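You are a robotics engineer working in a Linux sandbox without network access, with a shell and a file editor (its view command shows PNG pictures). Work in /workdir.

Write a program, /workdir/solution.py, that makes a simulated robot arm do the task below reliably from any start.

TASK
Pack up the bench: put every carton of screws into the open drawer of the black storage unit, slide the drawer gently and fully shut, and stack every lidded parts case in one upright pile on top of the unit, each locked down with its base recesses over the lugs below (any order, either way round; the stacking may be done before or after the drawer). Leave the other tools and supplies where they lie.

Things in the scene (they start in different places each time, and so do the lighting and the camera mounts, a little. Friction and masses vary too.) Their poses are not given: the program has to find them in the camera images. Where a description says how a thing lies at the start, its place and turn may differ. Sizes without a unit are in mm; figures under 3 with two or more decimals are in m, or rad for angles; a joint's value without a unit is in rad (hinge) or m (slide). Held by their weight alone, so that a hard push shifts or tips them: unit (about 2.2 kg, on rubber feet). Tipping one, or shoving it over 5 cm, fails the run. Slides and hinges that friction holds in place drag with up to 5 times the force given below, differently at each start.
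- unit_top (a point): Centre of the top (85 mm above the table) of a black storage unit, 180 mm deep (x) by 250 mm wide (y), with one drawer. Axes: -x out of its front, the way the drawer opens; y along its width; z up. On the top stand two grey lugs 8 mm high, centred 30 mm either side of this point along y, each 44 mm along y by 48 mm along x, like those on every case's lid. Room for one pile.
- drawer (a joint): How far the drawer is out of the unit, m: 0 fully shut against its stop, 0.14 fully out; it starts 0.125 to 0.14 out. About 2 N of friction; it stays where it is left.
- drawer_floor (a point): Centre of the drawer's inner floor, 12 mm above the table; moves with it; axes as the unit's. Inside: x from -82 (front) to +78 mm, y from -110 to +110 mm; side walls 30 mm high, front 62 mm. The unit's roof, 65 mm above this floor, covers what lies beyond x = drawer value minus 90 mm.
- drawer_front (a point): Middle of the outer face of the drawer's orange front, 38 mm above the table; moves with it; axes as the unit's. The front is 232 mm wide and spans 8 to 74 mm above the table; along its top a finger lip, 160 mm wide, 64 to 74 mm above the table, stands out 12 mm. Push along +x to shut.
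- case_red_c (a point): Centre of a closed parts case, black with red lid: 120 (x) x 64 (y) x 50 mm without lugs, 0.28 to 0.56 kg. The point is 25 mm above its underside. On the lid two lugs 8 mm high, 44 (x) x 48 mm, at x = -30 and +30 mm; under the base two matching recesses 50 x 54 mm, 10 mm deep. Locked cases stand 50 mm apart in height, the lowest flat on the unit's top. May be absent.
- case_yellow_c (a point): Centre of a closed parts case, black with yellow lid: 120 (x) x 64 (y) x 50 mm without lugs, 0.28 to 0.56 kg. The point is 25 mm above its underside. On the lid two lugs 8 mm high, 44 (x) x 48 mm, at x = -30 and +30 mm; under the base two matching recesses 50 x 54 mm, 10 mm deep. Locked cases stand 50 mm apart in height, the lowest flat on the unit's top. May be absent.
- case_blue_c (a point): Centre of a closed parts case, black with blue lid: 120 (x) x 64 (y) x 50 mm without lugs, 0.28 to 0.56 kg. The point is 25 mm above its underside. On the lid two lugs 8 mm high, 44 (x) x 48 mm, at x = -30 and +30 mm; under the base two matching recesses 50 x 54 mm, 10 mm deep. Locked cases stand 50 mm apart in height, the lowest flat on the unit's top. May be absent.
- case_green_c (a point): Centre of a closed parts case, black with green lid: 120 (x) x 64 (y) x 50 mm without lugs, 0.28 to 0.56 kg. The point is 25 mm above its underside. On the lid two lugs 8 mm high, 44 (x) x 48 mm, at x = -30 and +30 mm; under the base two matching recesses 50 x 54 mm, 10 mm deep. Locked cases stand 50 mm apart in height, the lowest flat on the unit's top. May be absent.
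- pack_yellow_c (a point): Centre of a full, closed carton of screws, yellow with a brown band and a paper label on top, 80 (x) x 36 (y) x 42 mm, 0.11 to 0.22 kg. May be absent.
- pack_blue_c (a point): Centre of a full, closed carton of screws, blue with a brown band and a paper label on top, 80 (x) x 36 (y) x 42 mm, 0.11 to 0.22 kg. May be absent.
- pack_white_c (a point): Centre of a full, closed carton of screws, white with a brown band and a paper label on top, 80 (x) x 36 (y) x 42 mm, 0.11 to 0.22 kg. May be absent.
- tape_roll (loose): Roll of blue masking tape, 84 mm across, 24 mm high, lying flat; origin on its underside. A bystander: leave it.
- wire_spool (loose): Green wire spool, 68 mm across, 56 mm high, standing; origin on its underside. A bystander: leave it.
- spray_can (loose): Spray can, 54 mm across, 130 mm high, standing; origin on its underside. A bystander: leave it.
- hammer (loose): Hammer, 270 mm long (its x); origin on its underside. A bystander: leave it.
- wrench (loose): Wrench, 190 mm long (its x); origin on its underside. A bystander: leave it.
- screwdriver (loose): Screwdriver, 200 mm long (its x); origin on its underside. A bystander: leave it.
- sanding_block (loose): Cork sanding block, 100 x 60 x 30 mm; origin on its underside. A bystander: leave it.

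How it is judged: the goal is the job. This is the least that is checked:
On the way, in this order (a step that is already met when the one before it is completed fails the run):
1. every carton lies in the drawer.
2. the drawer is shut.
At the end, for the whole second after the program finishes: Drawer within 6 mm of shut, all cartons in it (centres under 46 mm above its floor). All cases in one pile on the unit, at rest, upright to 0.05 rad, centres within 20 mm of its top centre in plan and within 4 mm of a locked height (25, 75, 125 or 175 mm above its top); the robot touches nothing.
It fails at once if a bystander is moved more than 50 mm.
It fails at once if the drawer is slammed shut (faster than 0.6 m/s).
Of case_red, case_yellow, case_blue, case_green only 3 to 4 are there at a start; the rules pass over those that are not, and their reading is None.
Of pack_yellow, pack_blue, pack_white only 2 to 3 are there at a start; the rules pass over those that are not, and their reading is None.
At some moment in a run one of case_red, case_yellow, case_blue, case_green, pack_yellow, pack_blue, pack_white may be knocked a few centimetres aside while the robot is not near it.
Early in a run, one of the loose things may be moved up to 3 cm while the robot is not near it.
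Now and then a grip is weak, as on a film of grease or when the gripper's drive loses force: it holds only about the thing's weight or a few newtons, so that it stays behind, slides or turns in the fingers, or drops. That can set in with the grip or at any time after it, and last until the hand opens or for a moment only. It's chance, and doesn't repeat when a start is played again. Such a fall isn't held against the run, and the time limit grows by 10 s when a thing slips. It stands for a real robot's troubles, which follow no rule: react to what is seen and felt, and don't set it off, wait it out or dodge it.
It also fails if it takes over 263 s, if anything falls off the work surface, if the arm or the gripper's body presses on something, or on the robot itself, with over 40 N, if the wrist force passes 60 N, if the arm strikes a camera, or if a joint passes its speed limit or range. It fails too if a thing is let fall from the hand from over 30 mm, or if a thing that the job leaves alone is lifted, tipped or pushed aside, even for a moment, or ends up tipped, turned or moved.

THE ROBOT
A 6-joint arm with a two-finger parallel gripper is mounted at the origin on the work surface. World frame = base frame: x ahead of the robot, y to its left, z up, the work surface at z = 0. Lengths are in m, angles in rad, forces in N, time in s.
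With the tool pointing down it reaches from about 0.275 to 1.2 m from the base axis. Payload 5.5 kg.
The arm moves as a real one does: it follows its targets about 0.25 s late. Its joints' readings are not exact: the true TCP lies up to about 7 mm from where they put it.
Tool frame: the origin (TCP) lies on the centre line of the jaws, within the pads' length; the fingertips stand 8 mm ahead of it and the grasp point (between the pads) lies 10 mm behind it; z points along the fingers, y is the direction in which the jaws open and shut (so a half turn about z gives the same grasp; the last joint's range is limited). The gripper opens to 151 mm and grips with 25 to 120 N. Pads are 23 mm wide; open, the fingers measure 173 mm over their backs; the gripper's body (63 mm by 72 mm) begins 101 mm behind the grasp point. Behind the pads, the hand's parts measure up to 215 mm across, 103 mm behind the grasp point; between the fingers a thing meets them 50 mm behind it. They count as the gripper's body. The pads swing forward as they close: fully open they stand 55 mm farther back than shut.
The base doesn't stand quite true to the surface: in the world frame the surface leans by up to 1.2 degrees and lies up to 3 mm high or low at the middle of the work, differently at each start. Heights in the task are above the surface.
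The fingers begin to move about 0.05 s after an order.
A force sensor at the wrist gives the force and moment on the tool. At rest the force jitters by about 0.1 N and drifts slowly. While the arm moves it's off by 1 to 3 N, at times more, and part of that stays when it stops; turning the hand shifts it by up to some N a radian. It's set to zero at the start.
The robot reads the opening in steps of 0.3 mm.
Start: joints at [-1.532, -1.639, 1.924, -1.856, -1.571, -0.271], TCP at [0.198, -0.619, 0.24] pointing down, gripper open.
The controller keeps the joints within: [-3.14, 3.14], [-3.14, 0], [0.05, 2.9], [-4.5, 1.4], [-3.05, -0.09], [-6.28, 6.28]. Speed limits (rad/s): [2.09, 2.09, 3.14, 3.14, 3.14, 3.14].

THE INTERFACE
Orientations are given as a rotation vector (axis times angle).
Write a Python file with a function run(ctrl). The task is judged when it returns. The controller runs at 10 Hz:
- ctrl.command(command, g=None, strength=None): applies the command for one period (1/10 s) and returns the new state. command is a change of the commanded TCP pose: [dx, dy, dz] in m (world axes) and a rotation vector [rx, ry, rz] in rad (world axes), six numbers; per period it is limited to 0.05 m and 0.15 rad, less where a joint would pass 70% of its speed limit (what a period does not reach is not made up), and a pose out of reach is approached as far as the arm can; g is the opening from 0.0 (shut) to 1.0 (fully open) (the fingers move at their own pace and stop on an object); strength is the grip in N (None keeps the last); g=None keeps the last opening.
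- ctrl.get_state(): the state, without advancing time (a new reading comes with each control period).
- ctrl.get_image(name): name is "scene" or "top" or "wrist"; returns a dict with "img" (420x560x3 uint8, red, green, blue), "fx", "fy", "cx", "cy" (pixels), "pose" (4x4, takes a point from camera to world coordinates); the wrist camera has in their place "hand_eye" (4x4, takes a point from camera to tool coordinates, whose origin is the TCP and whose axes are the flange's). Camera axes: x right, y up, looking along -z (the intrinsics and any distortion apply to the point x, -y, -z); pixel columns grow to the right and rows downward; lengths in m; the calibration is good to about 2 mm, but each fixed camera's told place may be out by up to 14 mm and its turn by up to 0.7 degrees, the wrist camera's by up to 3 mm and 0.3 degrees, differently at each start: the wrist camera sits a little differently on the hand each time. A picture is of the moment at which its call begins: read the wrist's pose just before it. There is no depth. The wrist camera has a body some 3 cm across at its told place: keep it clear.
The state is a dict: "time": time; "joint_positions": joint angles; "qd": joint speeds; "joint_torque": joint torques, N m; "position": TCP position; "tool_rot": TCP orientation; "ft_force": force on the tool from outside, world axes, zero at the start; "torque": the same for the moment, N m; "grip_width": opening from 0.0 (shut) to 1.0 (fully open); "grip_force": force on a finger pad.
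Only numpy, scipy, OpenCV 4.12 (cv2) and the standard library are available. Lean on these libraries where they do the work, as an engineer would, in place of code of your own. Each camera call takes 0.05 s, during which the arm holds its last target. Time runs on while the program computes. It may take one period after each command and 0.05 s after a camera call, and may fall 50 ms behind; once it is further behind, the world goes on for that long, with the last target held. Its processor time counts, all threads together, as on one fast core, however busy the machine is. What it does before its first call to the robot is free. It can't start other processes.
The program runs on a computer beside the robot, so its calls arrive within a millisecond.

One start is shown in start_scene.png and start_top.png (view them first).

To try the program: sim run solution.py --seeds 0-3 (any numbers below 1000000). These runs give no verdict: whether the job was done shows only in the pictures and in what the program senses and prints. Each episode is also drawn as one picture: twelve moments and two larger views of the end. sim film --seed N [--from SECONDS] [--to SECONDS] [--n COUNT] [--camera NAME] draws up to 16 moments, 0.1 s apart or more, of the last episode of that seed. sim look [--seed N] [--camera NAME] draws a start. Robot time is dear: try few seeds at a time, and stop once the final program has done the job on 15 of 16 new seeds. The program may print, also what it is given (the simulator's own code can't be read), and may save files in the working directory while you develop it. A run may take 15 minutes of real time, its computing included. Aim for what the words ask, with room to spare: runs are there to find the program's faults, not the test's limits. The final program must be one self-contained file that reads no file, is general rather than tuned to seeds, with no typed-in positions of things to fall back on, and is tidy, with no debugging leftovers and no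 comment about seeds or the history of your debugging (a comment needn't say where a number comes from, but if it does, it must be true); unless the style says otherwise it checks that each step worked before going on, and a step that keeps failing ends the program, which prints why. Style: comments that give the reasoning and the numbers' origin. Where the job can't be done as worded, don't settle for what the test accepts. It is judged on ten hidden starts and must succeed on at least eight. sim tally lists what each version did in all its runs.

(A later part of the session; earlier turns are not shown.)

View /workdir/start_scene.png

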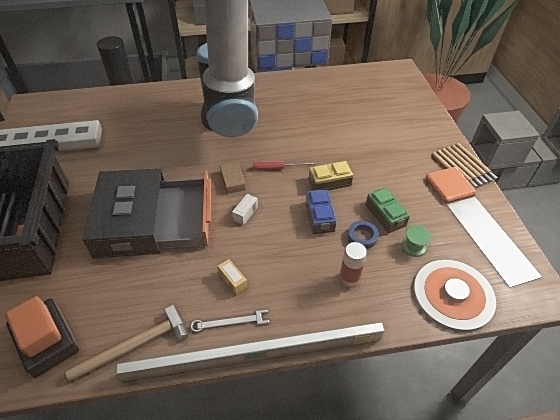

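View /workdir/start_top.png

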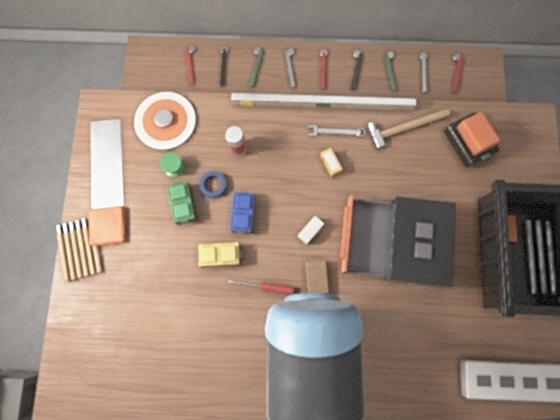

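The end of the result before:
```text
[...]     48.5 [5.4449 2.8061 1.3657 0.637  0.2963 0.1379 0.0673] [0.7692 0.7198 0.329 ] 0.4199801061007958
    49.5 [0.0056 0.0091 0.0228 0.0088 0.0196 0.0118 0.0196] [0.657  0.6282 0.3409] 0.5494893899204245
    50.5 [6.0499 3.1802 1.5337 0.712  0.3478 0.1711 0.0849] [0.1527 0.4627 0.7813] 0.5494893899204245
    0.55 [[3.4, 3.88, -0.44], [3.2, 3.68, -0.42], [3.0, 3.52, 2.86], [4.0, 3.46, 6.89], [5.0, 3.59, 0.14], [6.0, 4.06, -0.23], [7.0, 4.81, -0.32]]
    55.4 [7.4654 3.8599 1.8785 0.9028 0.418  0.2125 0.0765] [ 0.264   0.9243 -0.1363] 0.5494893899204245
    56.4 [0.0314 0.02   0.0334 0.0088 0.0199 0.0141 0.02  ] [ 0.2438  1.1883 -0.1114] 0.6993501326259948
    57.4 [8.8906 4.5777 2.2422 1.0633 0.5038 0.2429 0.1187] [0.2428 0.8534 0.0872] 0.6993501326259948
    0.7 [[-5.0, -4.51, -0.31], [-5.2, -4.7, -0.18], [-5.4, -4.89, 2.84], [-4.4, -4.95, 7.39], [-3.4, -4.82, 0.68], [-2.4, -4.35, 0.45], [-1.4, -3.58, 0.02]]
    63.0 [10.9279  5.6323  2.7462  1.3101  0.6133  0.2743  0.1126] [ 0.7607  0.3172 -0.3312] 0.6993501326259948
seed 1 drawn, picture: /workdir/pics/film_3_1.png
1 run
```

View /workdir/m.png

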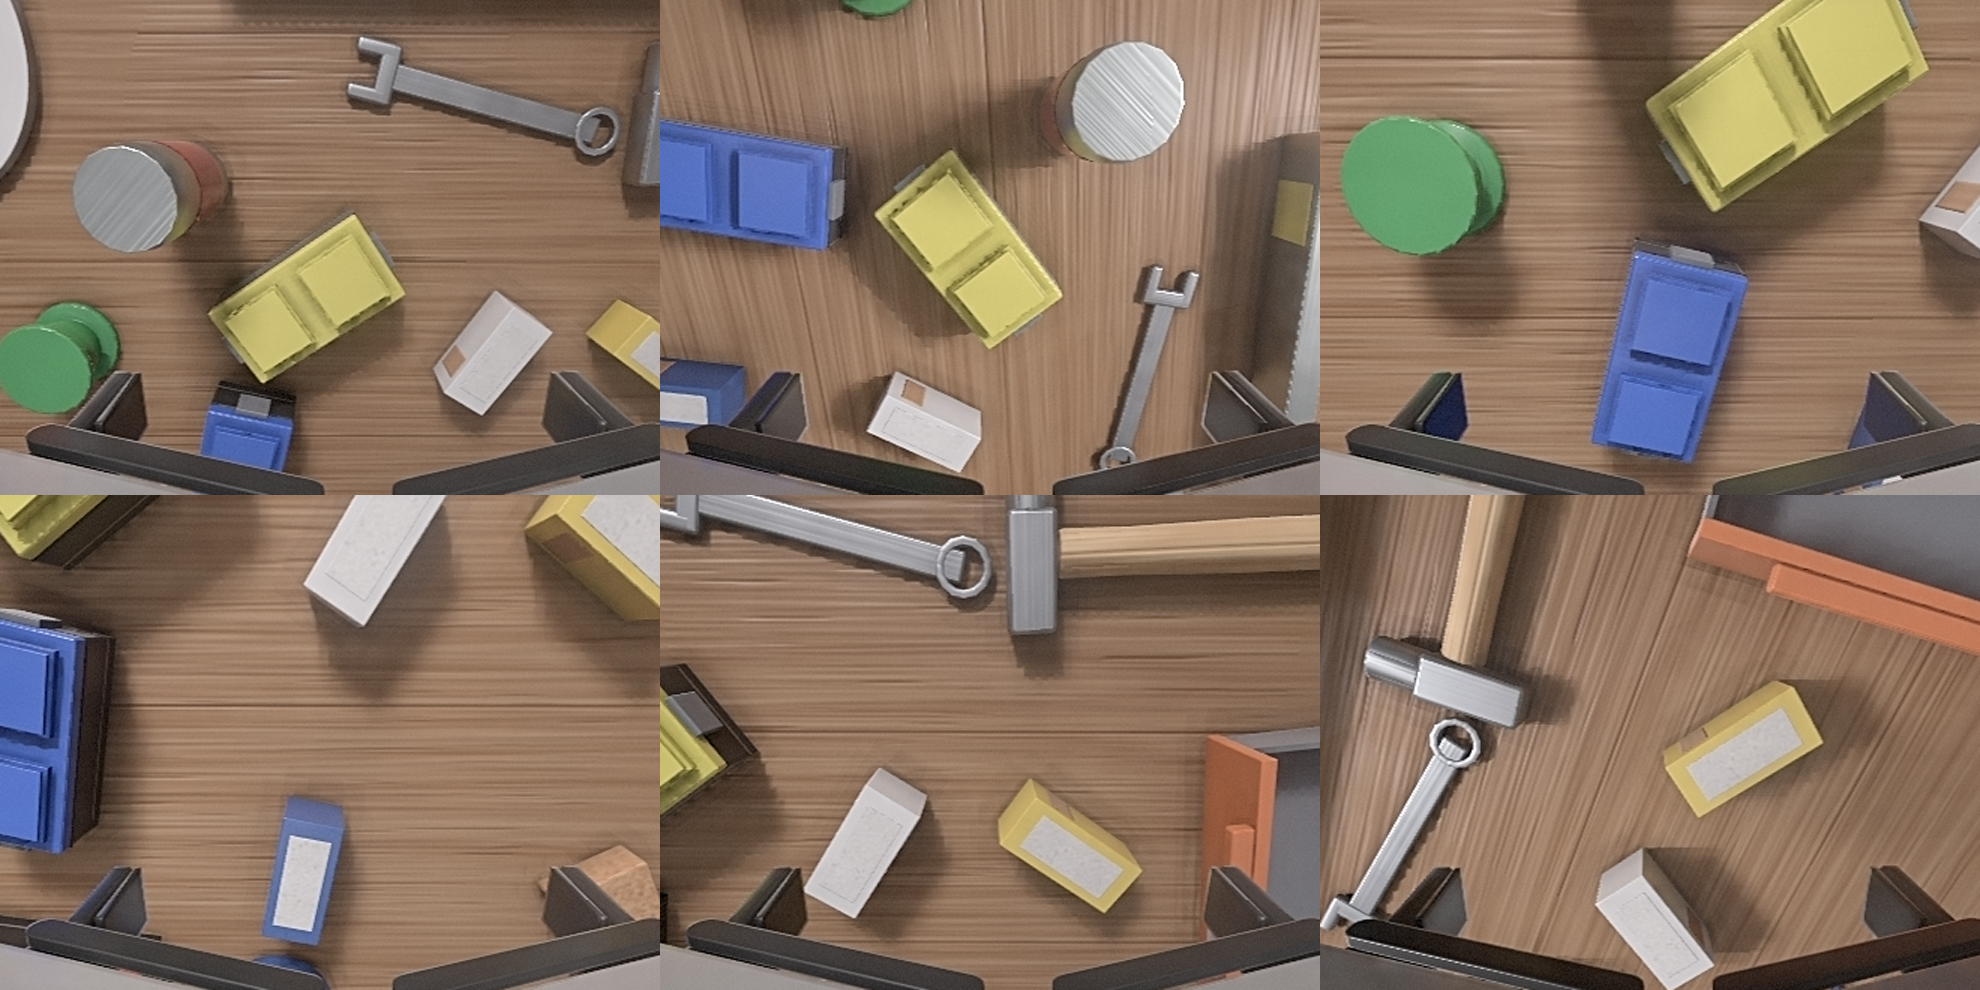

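```bash
cd /workdir; cat > probe3.py <<'E'
import numpy as np, pickle, time, os, glob
from scipy.spatial.transform import Rotation as R
def run(c):
    s=c.get_state()
    D=[]
    def snap(n):
        s=c.get_state(); im=c.get_image(n); D.append((n,s,im)); return im
    P=[np.array(s['position']),R.from_rotvec(s['tool_rot'])]
    def go(p,yaw,g=None,v=.022):
        r=R.from_euler('z',yaw)*R.from_rotvec([np.pi,0,0])
        d=np.array(p)-P[0]; w=(r*P[1].inv()).as_rotvec()
        n=int(max(np.linalg.norm(d)/v,np.linalg.norm(w)/.08))+3
        u=np.diff((1-np.cos(np.linspace(0,np.pi,n+1)))/2)
        for k in u: s=c.command(np.r_[d*k,w*k],g)
        P[:]=np.array(p),r
        for i in range(6): s=c.command(np.zeros(6),g)
    snap('top');snap('scene')
    for p in ([.62,-.3,.38],[.52,-.05,.38],[.72,.05,.38],[.68,.35,.38],[.48,.3,.38]):
        go(p,0); snap('wrist')
    pickle.dump(D,open(f'd/sv_{int(D[0][2]["fx"]*1000)}.pkl','wb')); print(int(D[0][2]["fx"]*1000))
E
sim run probe3.py --seeds 1-8 | grep -v peaks; python3 -c "
import cv2,numpy as np,pickle,glob
W=[]
for f in sorted(glob.glob('d/sv*')):
  D=pickle.load(open(f,'rb'))
  W.append(np.hstack([D[i][2]['img'][:340,:,::-1] for i in (2,4,6)]))
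cv2.imwrite('m.png',np.vstack(W[:4]));cv2.imwrite('m2.png',np.vstack(W[4:]))
"
```

View /workdir/m.png

View /workdir/m2.png

```text
seed 1: ran (12.95 s)
  printed:
    434920
seed 2: ran (12.95 s)
  printed:
    434920
seed 3: ran (12.95 s)
  printed:
    434920
seed 4: ran (12.95 s)
  printed:
    434920
seed 5: ran (12.95 s)
  printed:
    434920
seed 6: ran (12.95 s)
  printed:
    434920
seed 7: ran (12.95 s)
  printed:
    434920
seed 8: ran (12.95 s)
  printed:
    434920
seed 1 drawn, picture: /workdir/pics/film_11_1.png
seed 2 drawn, picture: /workdir/pics/film_11_2.png
seed 3 drawn, picture: /workdir/pics/film_11_3.png
seed 4 drawn, picture: /workdir/pics/film_11_4.png
seed 5 drawn, picture: /workdir/pics/film_11_5.png
seed 6 drawn, picture: /workdir/pics/film_11_6.png
seed 7 drawn, picture: /workdir/pics/film_11_7.png
seed 8 drawn, picture: /workdir/pics/film_11_8.png
8 run
Traceback (most recent call last):
  File "<string>", line 7, in <module>
    cv2.imwrite('m.png',np.vstack(W[:4]));cv2.imwrite('m2.png',np.vstack(W[4:]))
                                                               ~~~~~~~~~^^^^^^^
ValueError: need at least one array to concatenate
```

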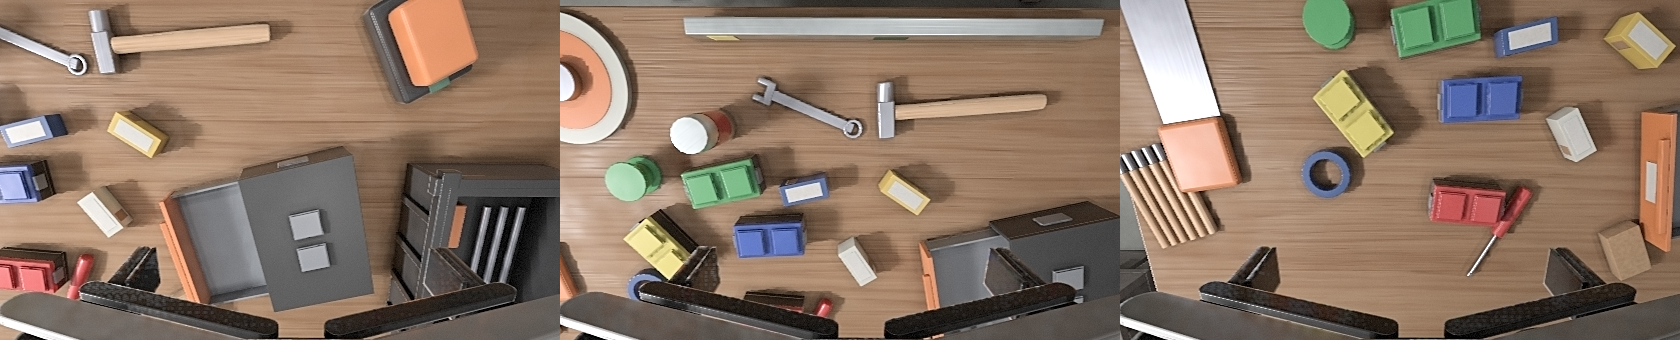

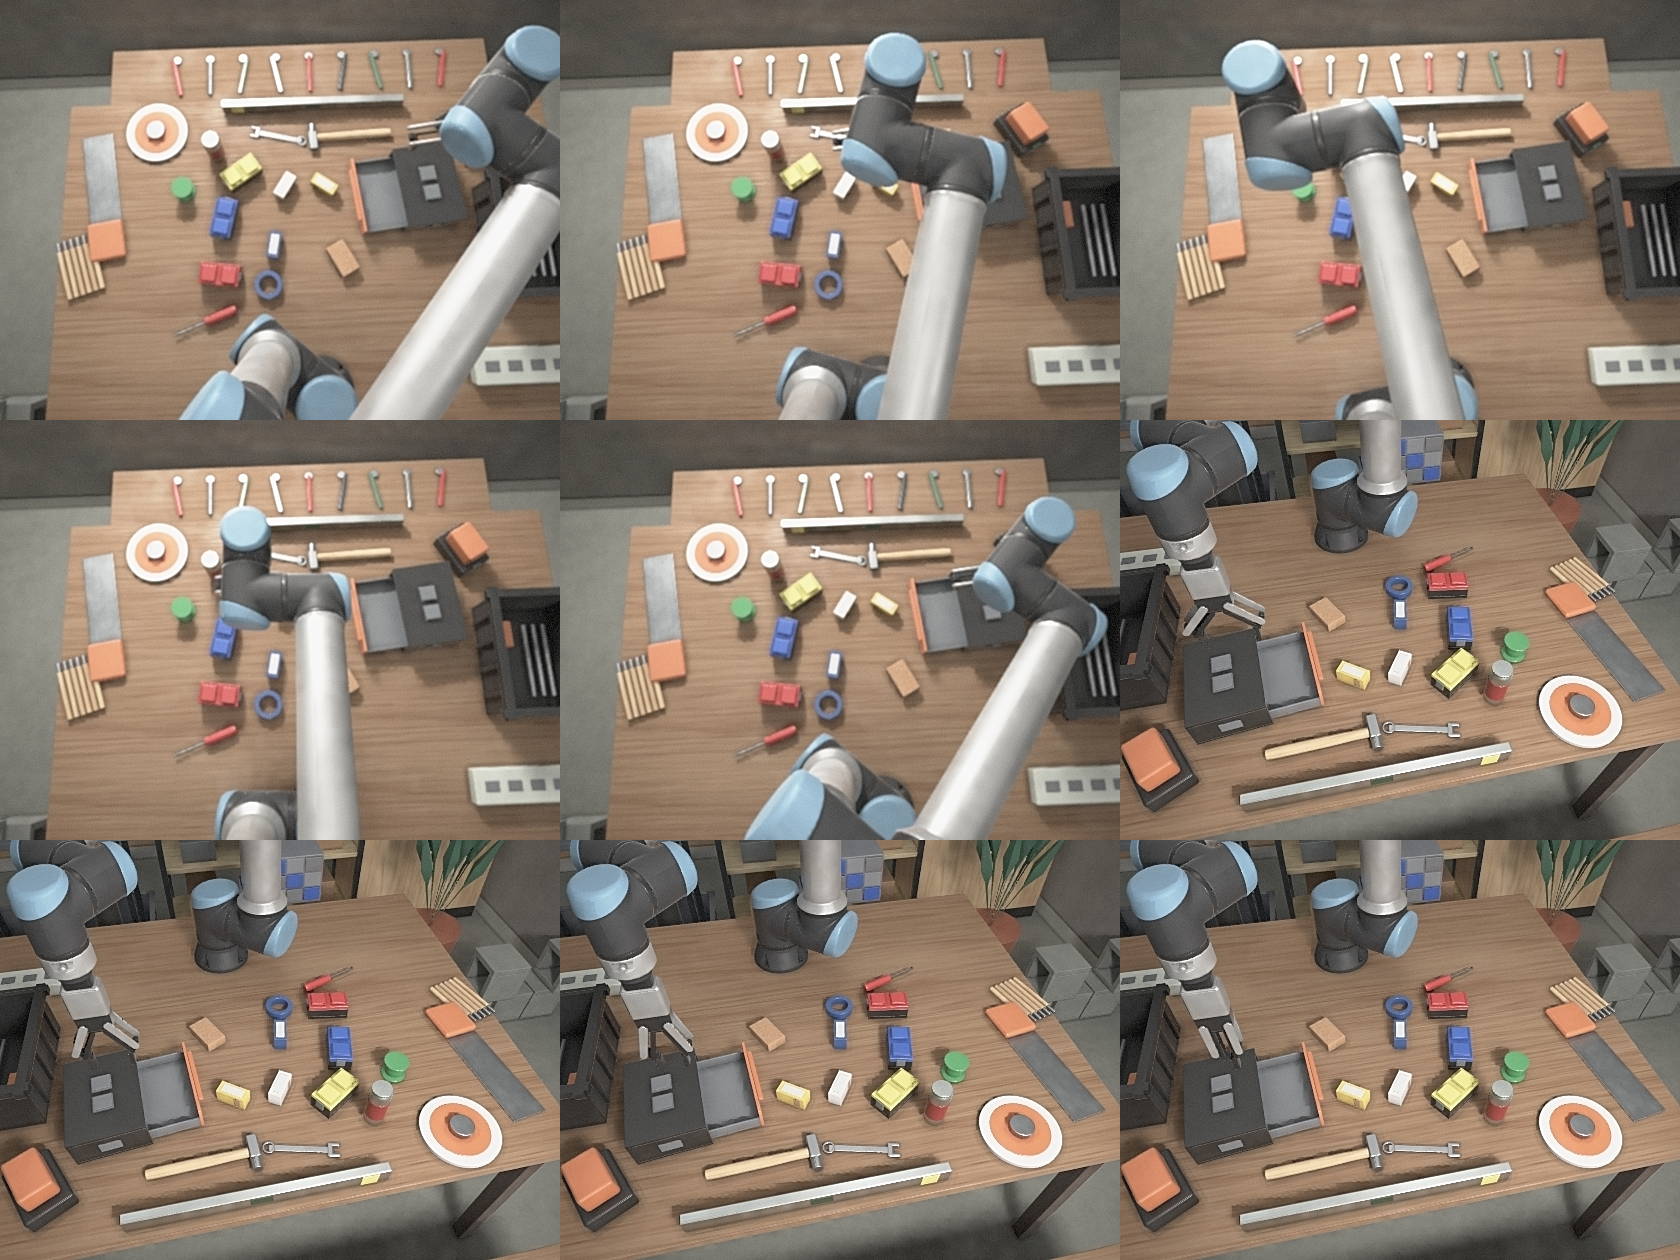

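```bash
cd /workdir; mv d/sv_434920.pkl d/sv_8.pkl; sed -i 's/int(D\[0\]\[2\]\["fx"\]\*1000)/int(abs(D[0][2]["pose"][0,3])*1e6)/g' probe3.py; sim run probe3.py --seeds 1-7 > o.txt; grep -A3 'ran' o.txt | awk '/ran/{s=$2; sub(":","",s)} /^    [0-9]/{print "mv d/sv_"$1".pkl d/sv_"s".pkl"}' | sh; ls d; python3 -c "
import cv2,numpy as np,pickle,glob
W=[]
for f in sorted(glob.glob('d/sv*')):
  D=pickle.load(open(f,'rb'))
  W.append(np.hstack([D[i][2]['img'][:340,:,::-1] for i in (2,4,6)]))
cv2.imwrite('m.png',np.vstack(W[:4]));cv2.imwrite('m2.png',np.vstack(W[4:]))
"
```

View /workdir/m.png

View /workdir/m2.png

```text
p2.pkl
probe_1799216428.pkl
sv_1.pkl
sv_2.pkl
sv_3.pkl
sv_4.pkl
sv_5.pkl
sv_6.pkl
sv_7.pkl
sv_8.pkl
```

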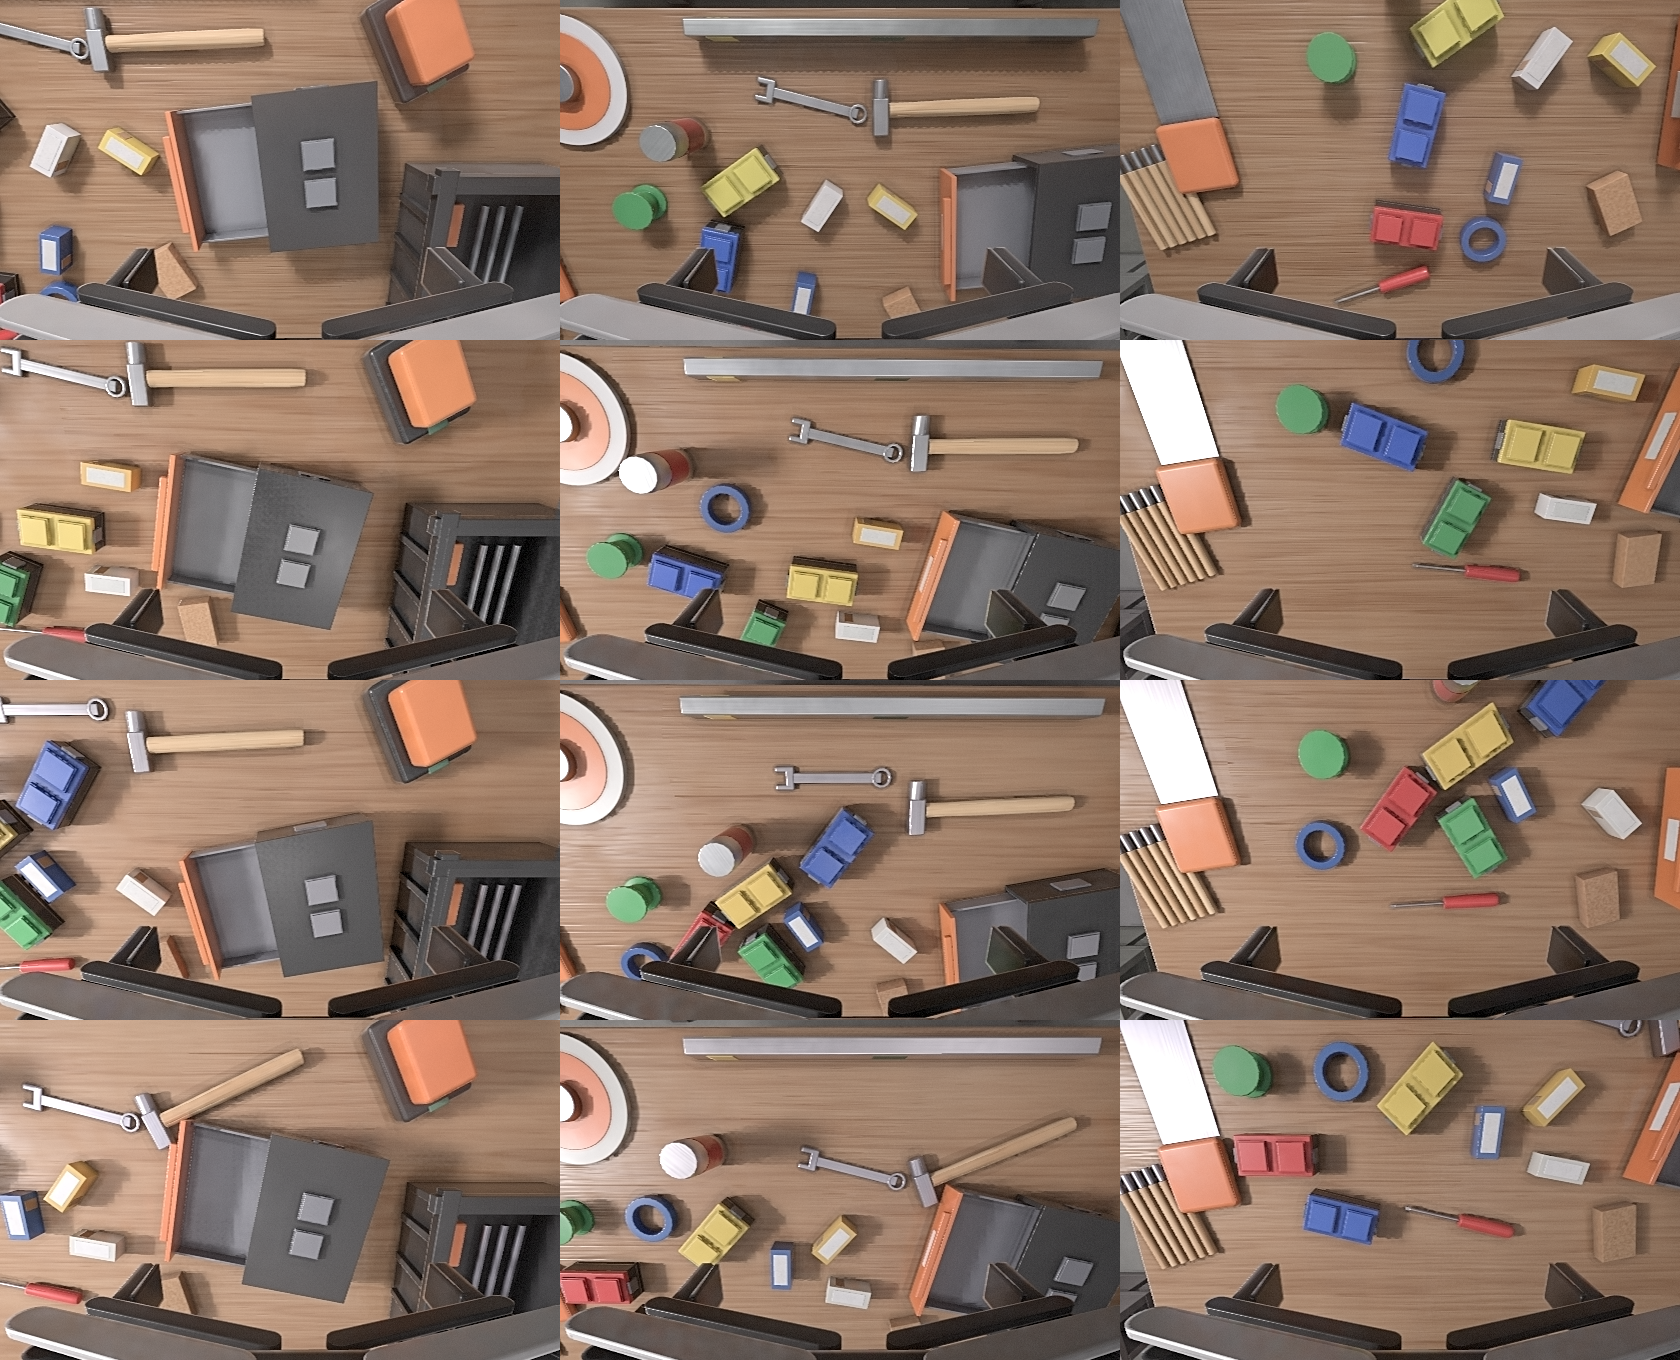

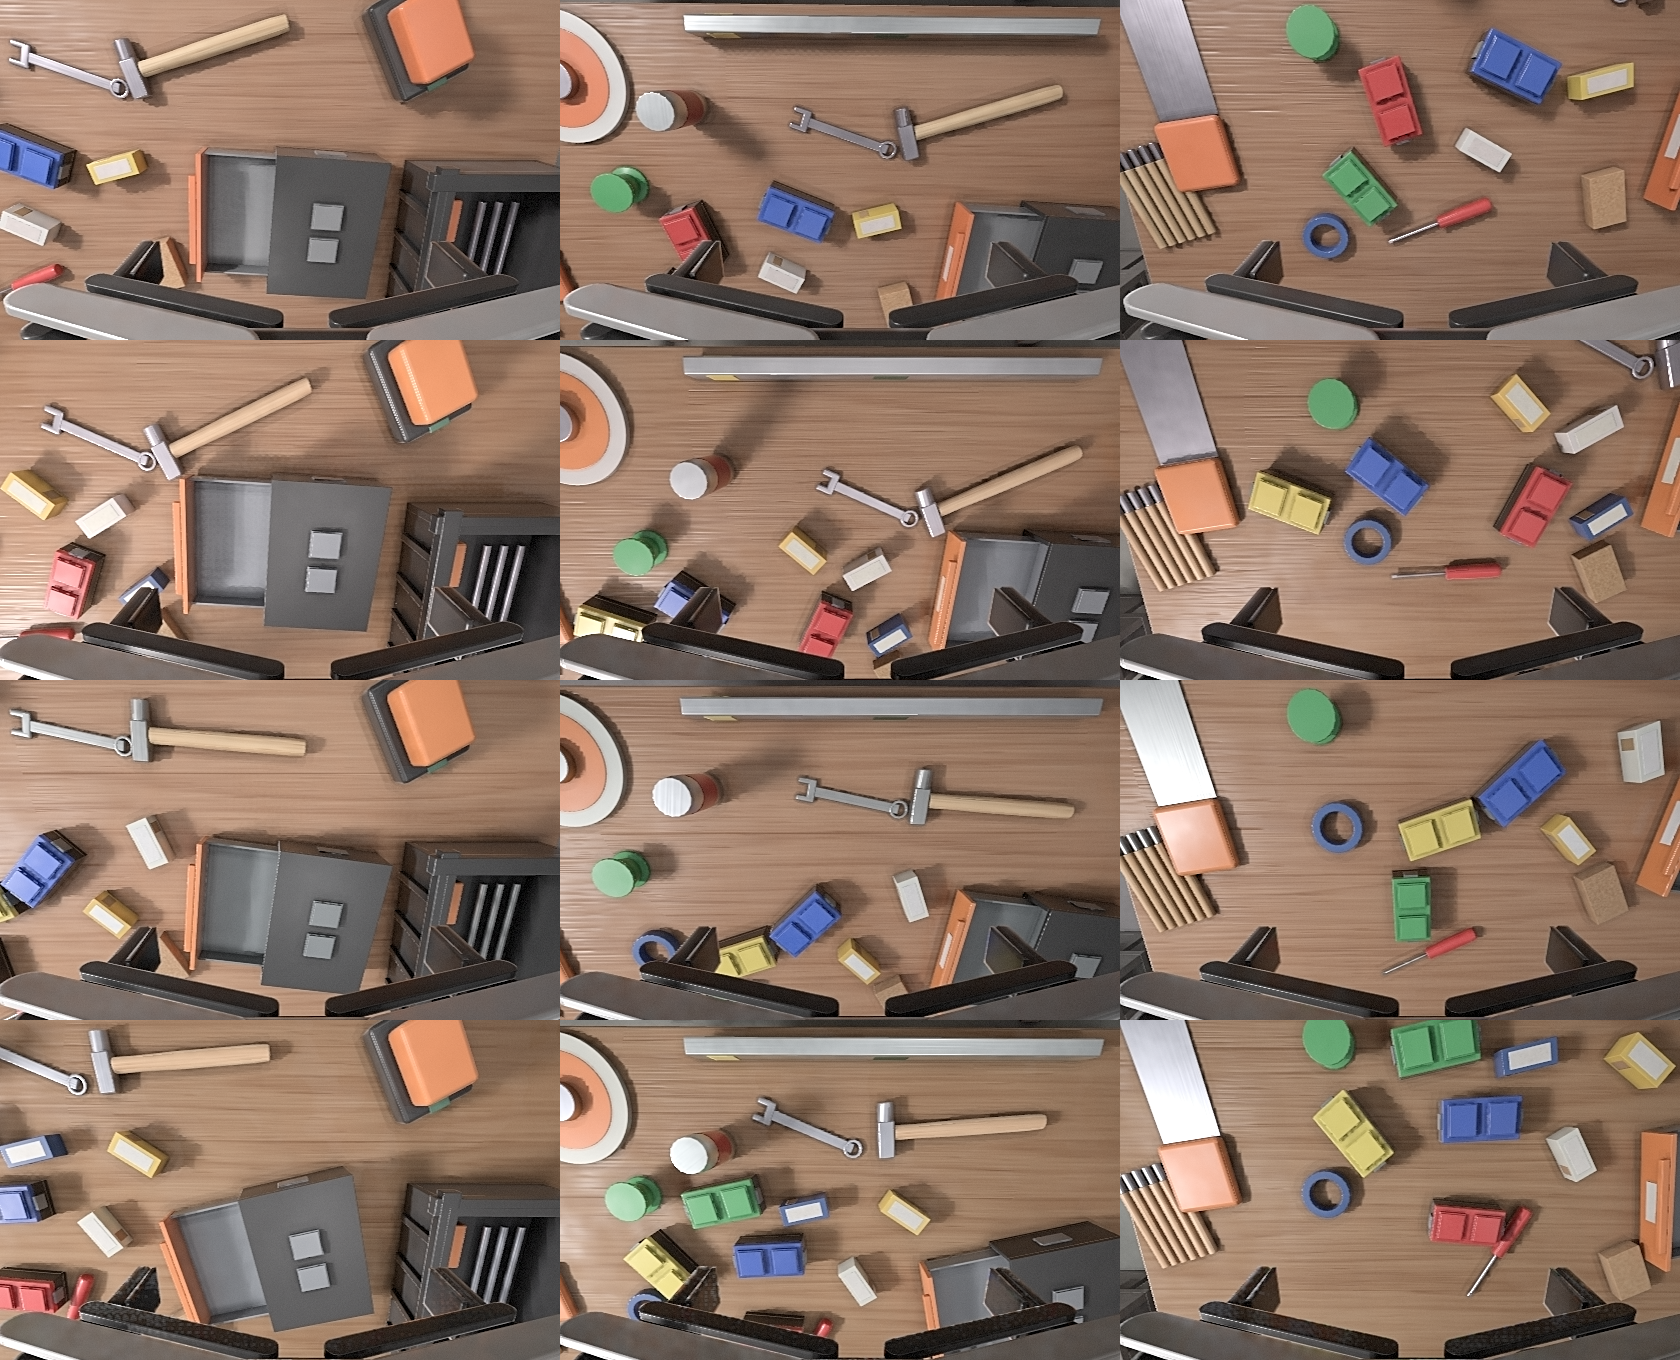

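```bash
cd /workdir; python3 -c "
import cv2,numpy as np,pickle,glob
np.set_printoptions(precision=4,suppress=True,linewidth=200)
H=[]
for f in sorted(glob.glob('d/sv*')):
  D=pickle.load(open(f,'rb'))
  print(f,D[2][2]['hand_eye'][:3,3],D[2][2]['hand_eye'][0,:3],D[2][2]['fx'],D[2][2]['cx'],np.median(D[3][2]['img'][:280].reshape(-1,3),0))
  im=D[3][2]['img'][:300,:470]
  h=cv2.cvtColor(cv2.GaussianBlur(im,(0,0),.8),cv2.COLOR_RGB2HSV)
  m=h[...,2]>60
  hh=np.zeros((256,180));np.add.at(hh,(h[...,1][m],(h[...,0][m].astype(int)+30)%180),1)
  g=cv2.resize((np.log1p(hh)*60).clip(0,255).astype(np.uint8),None,fx=2.5,fy=2,interpolation=0)
  for x in range(0,180,10): cv2.putText(g,str(x),(int((x+30)%180*2.5),505),0,.3,255); g[:,int((x+30)%180*2.5)]|=40
  for y in range(0,256,50): g[y*2]|=60
  H.append(g)
cv2.imwrite('m.png',np.vstack([np.hstack(H[:4]),np.hstack(H[4:])]))
D=pickle.load(open('d/probe_1799216428.pkl','rb'))
W=[im['img'][...,::-1] for n,s,im in D if n=='wrist']
D=pickle.load(open('d/p2.pkl','rb'))
z=lambda a:cv2.resize(a,None,fx=4,fy=4,interpolation=cv2.INTER_CUBIC)
cv2.imwrite('m2.png',np.vstack([np.hstack([z(W[5][110:270,270:410]),z(D[3][2]['img'][70:230,20:160,::-1]),z(D[2][2]['img'][150:310,220:360,::-1])]),np.hstack([z(W[5][90:250,80:220]),z(W[4][80:240,420:560]),z(D[2][2]['img'][0:160,270:410,::-1])])]))
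"
```

View /workdir/m.png

View /workdir/m2.png

```text
d/sv_1.pkl [ 0.093  -0.0119 -0.2147] [-0.0002  0.9401  0.341 ] 335.059806015205 275.1142472825466 [137. 114.  94.]
d/sv_2.pkl [ 0.093  -0.0119 -0.2147] [-0.0002  0.9401  0.341 ] 335.059806015205 275.1142472825466 [147. 120.  99.]
d/sv_3.pkl [ 0.093  -0.0119 -0.2147] [-0.0002  0.9401  0.341 ] 335.059806015205 275.1142472825466 [146. 120. 104.]
d/sv_4.pkl [ 0.093  -0.0119 -0.2147] [-0.0002  0.9401  0.341 ] 335.059806015205 275.1142472825466 [151. 122. 106.]
d/sv_5.pkl [ 0.093  -0.0119 -0.2147] [-0.0002  0.9401  0.341 ] 335.059806015205 275.1142472825466 [146. 116.  98.]
d/sv_6.pkl [ 0.093  -0.0119 -0.2147] [-0.0002  0.9401  0.341 ] 335.059806015205 275.1142472825466 [142. 117. 100.]
d/sv_7.pkl [ 0.093  -0.0119 -0.2147] [-0.0002  0.9401  0.341 ] 335.059806015205 275.1142472825466 [159. 127. 107.]
d/sv_8.pkl [ 0.093  -0.0119 -0.2147] [-0.0002  0.9401  0.341 ] 335.059806015205 275.1142472825466 [143. 119.  98.]
```

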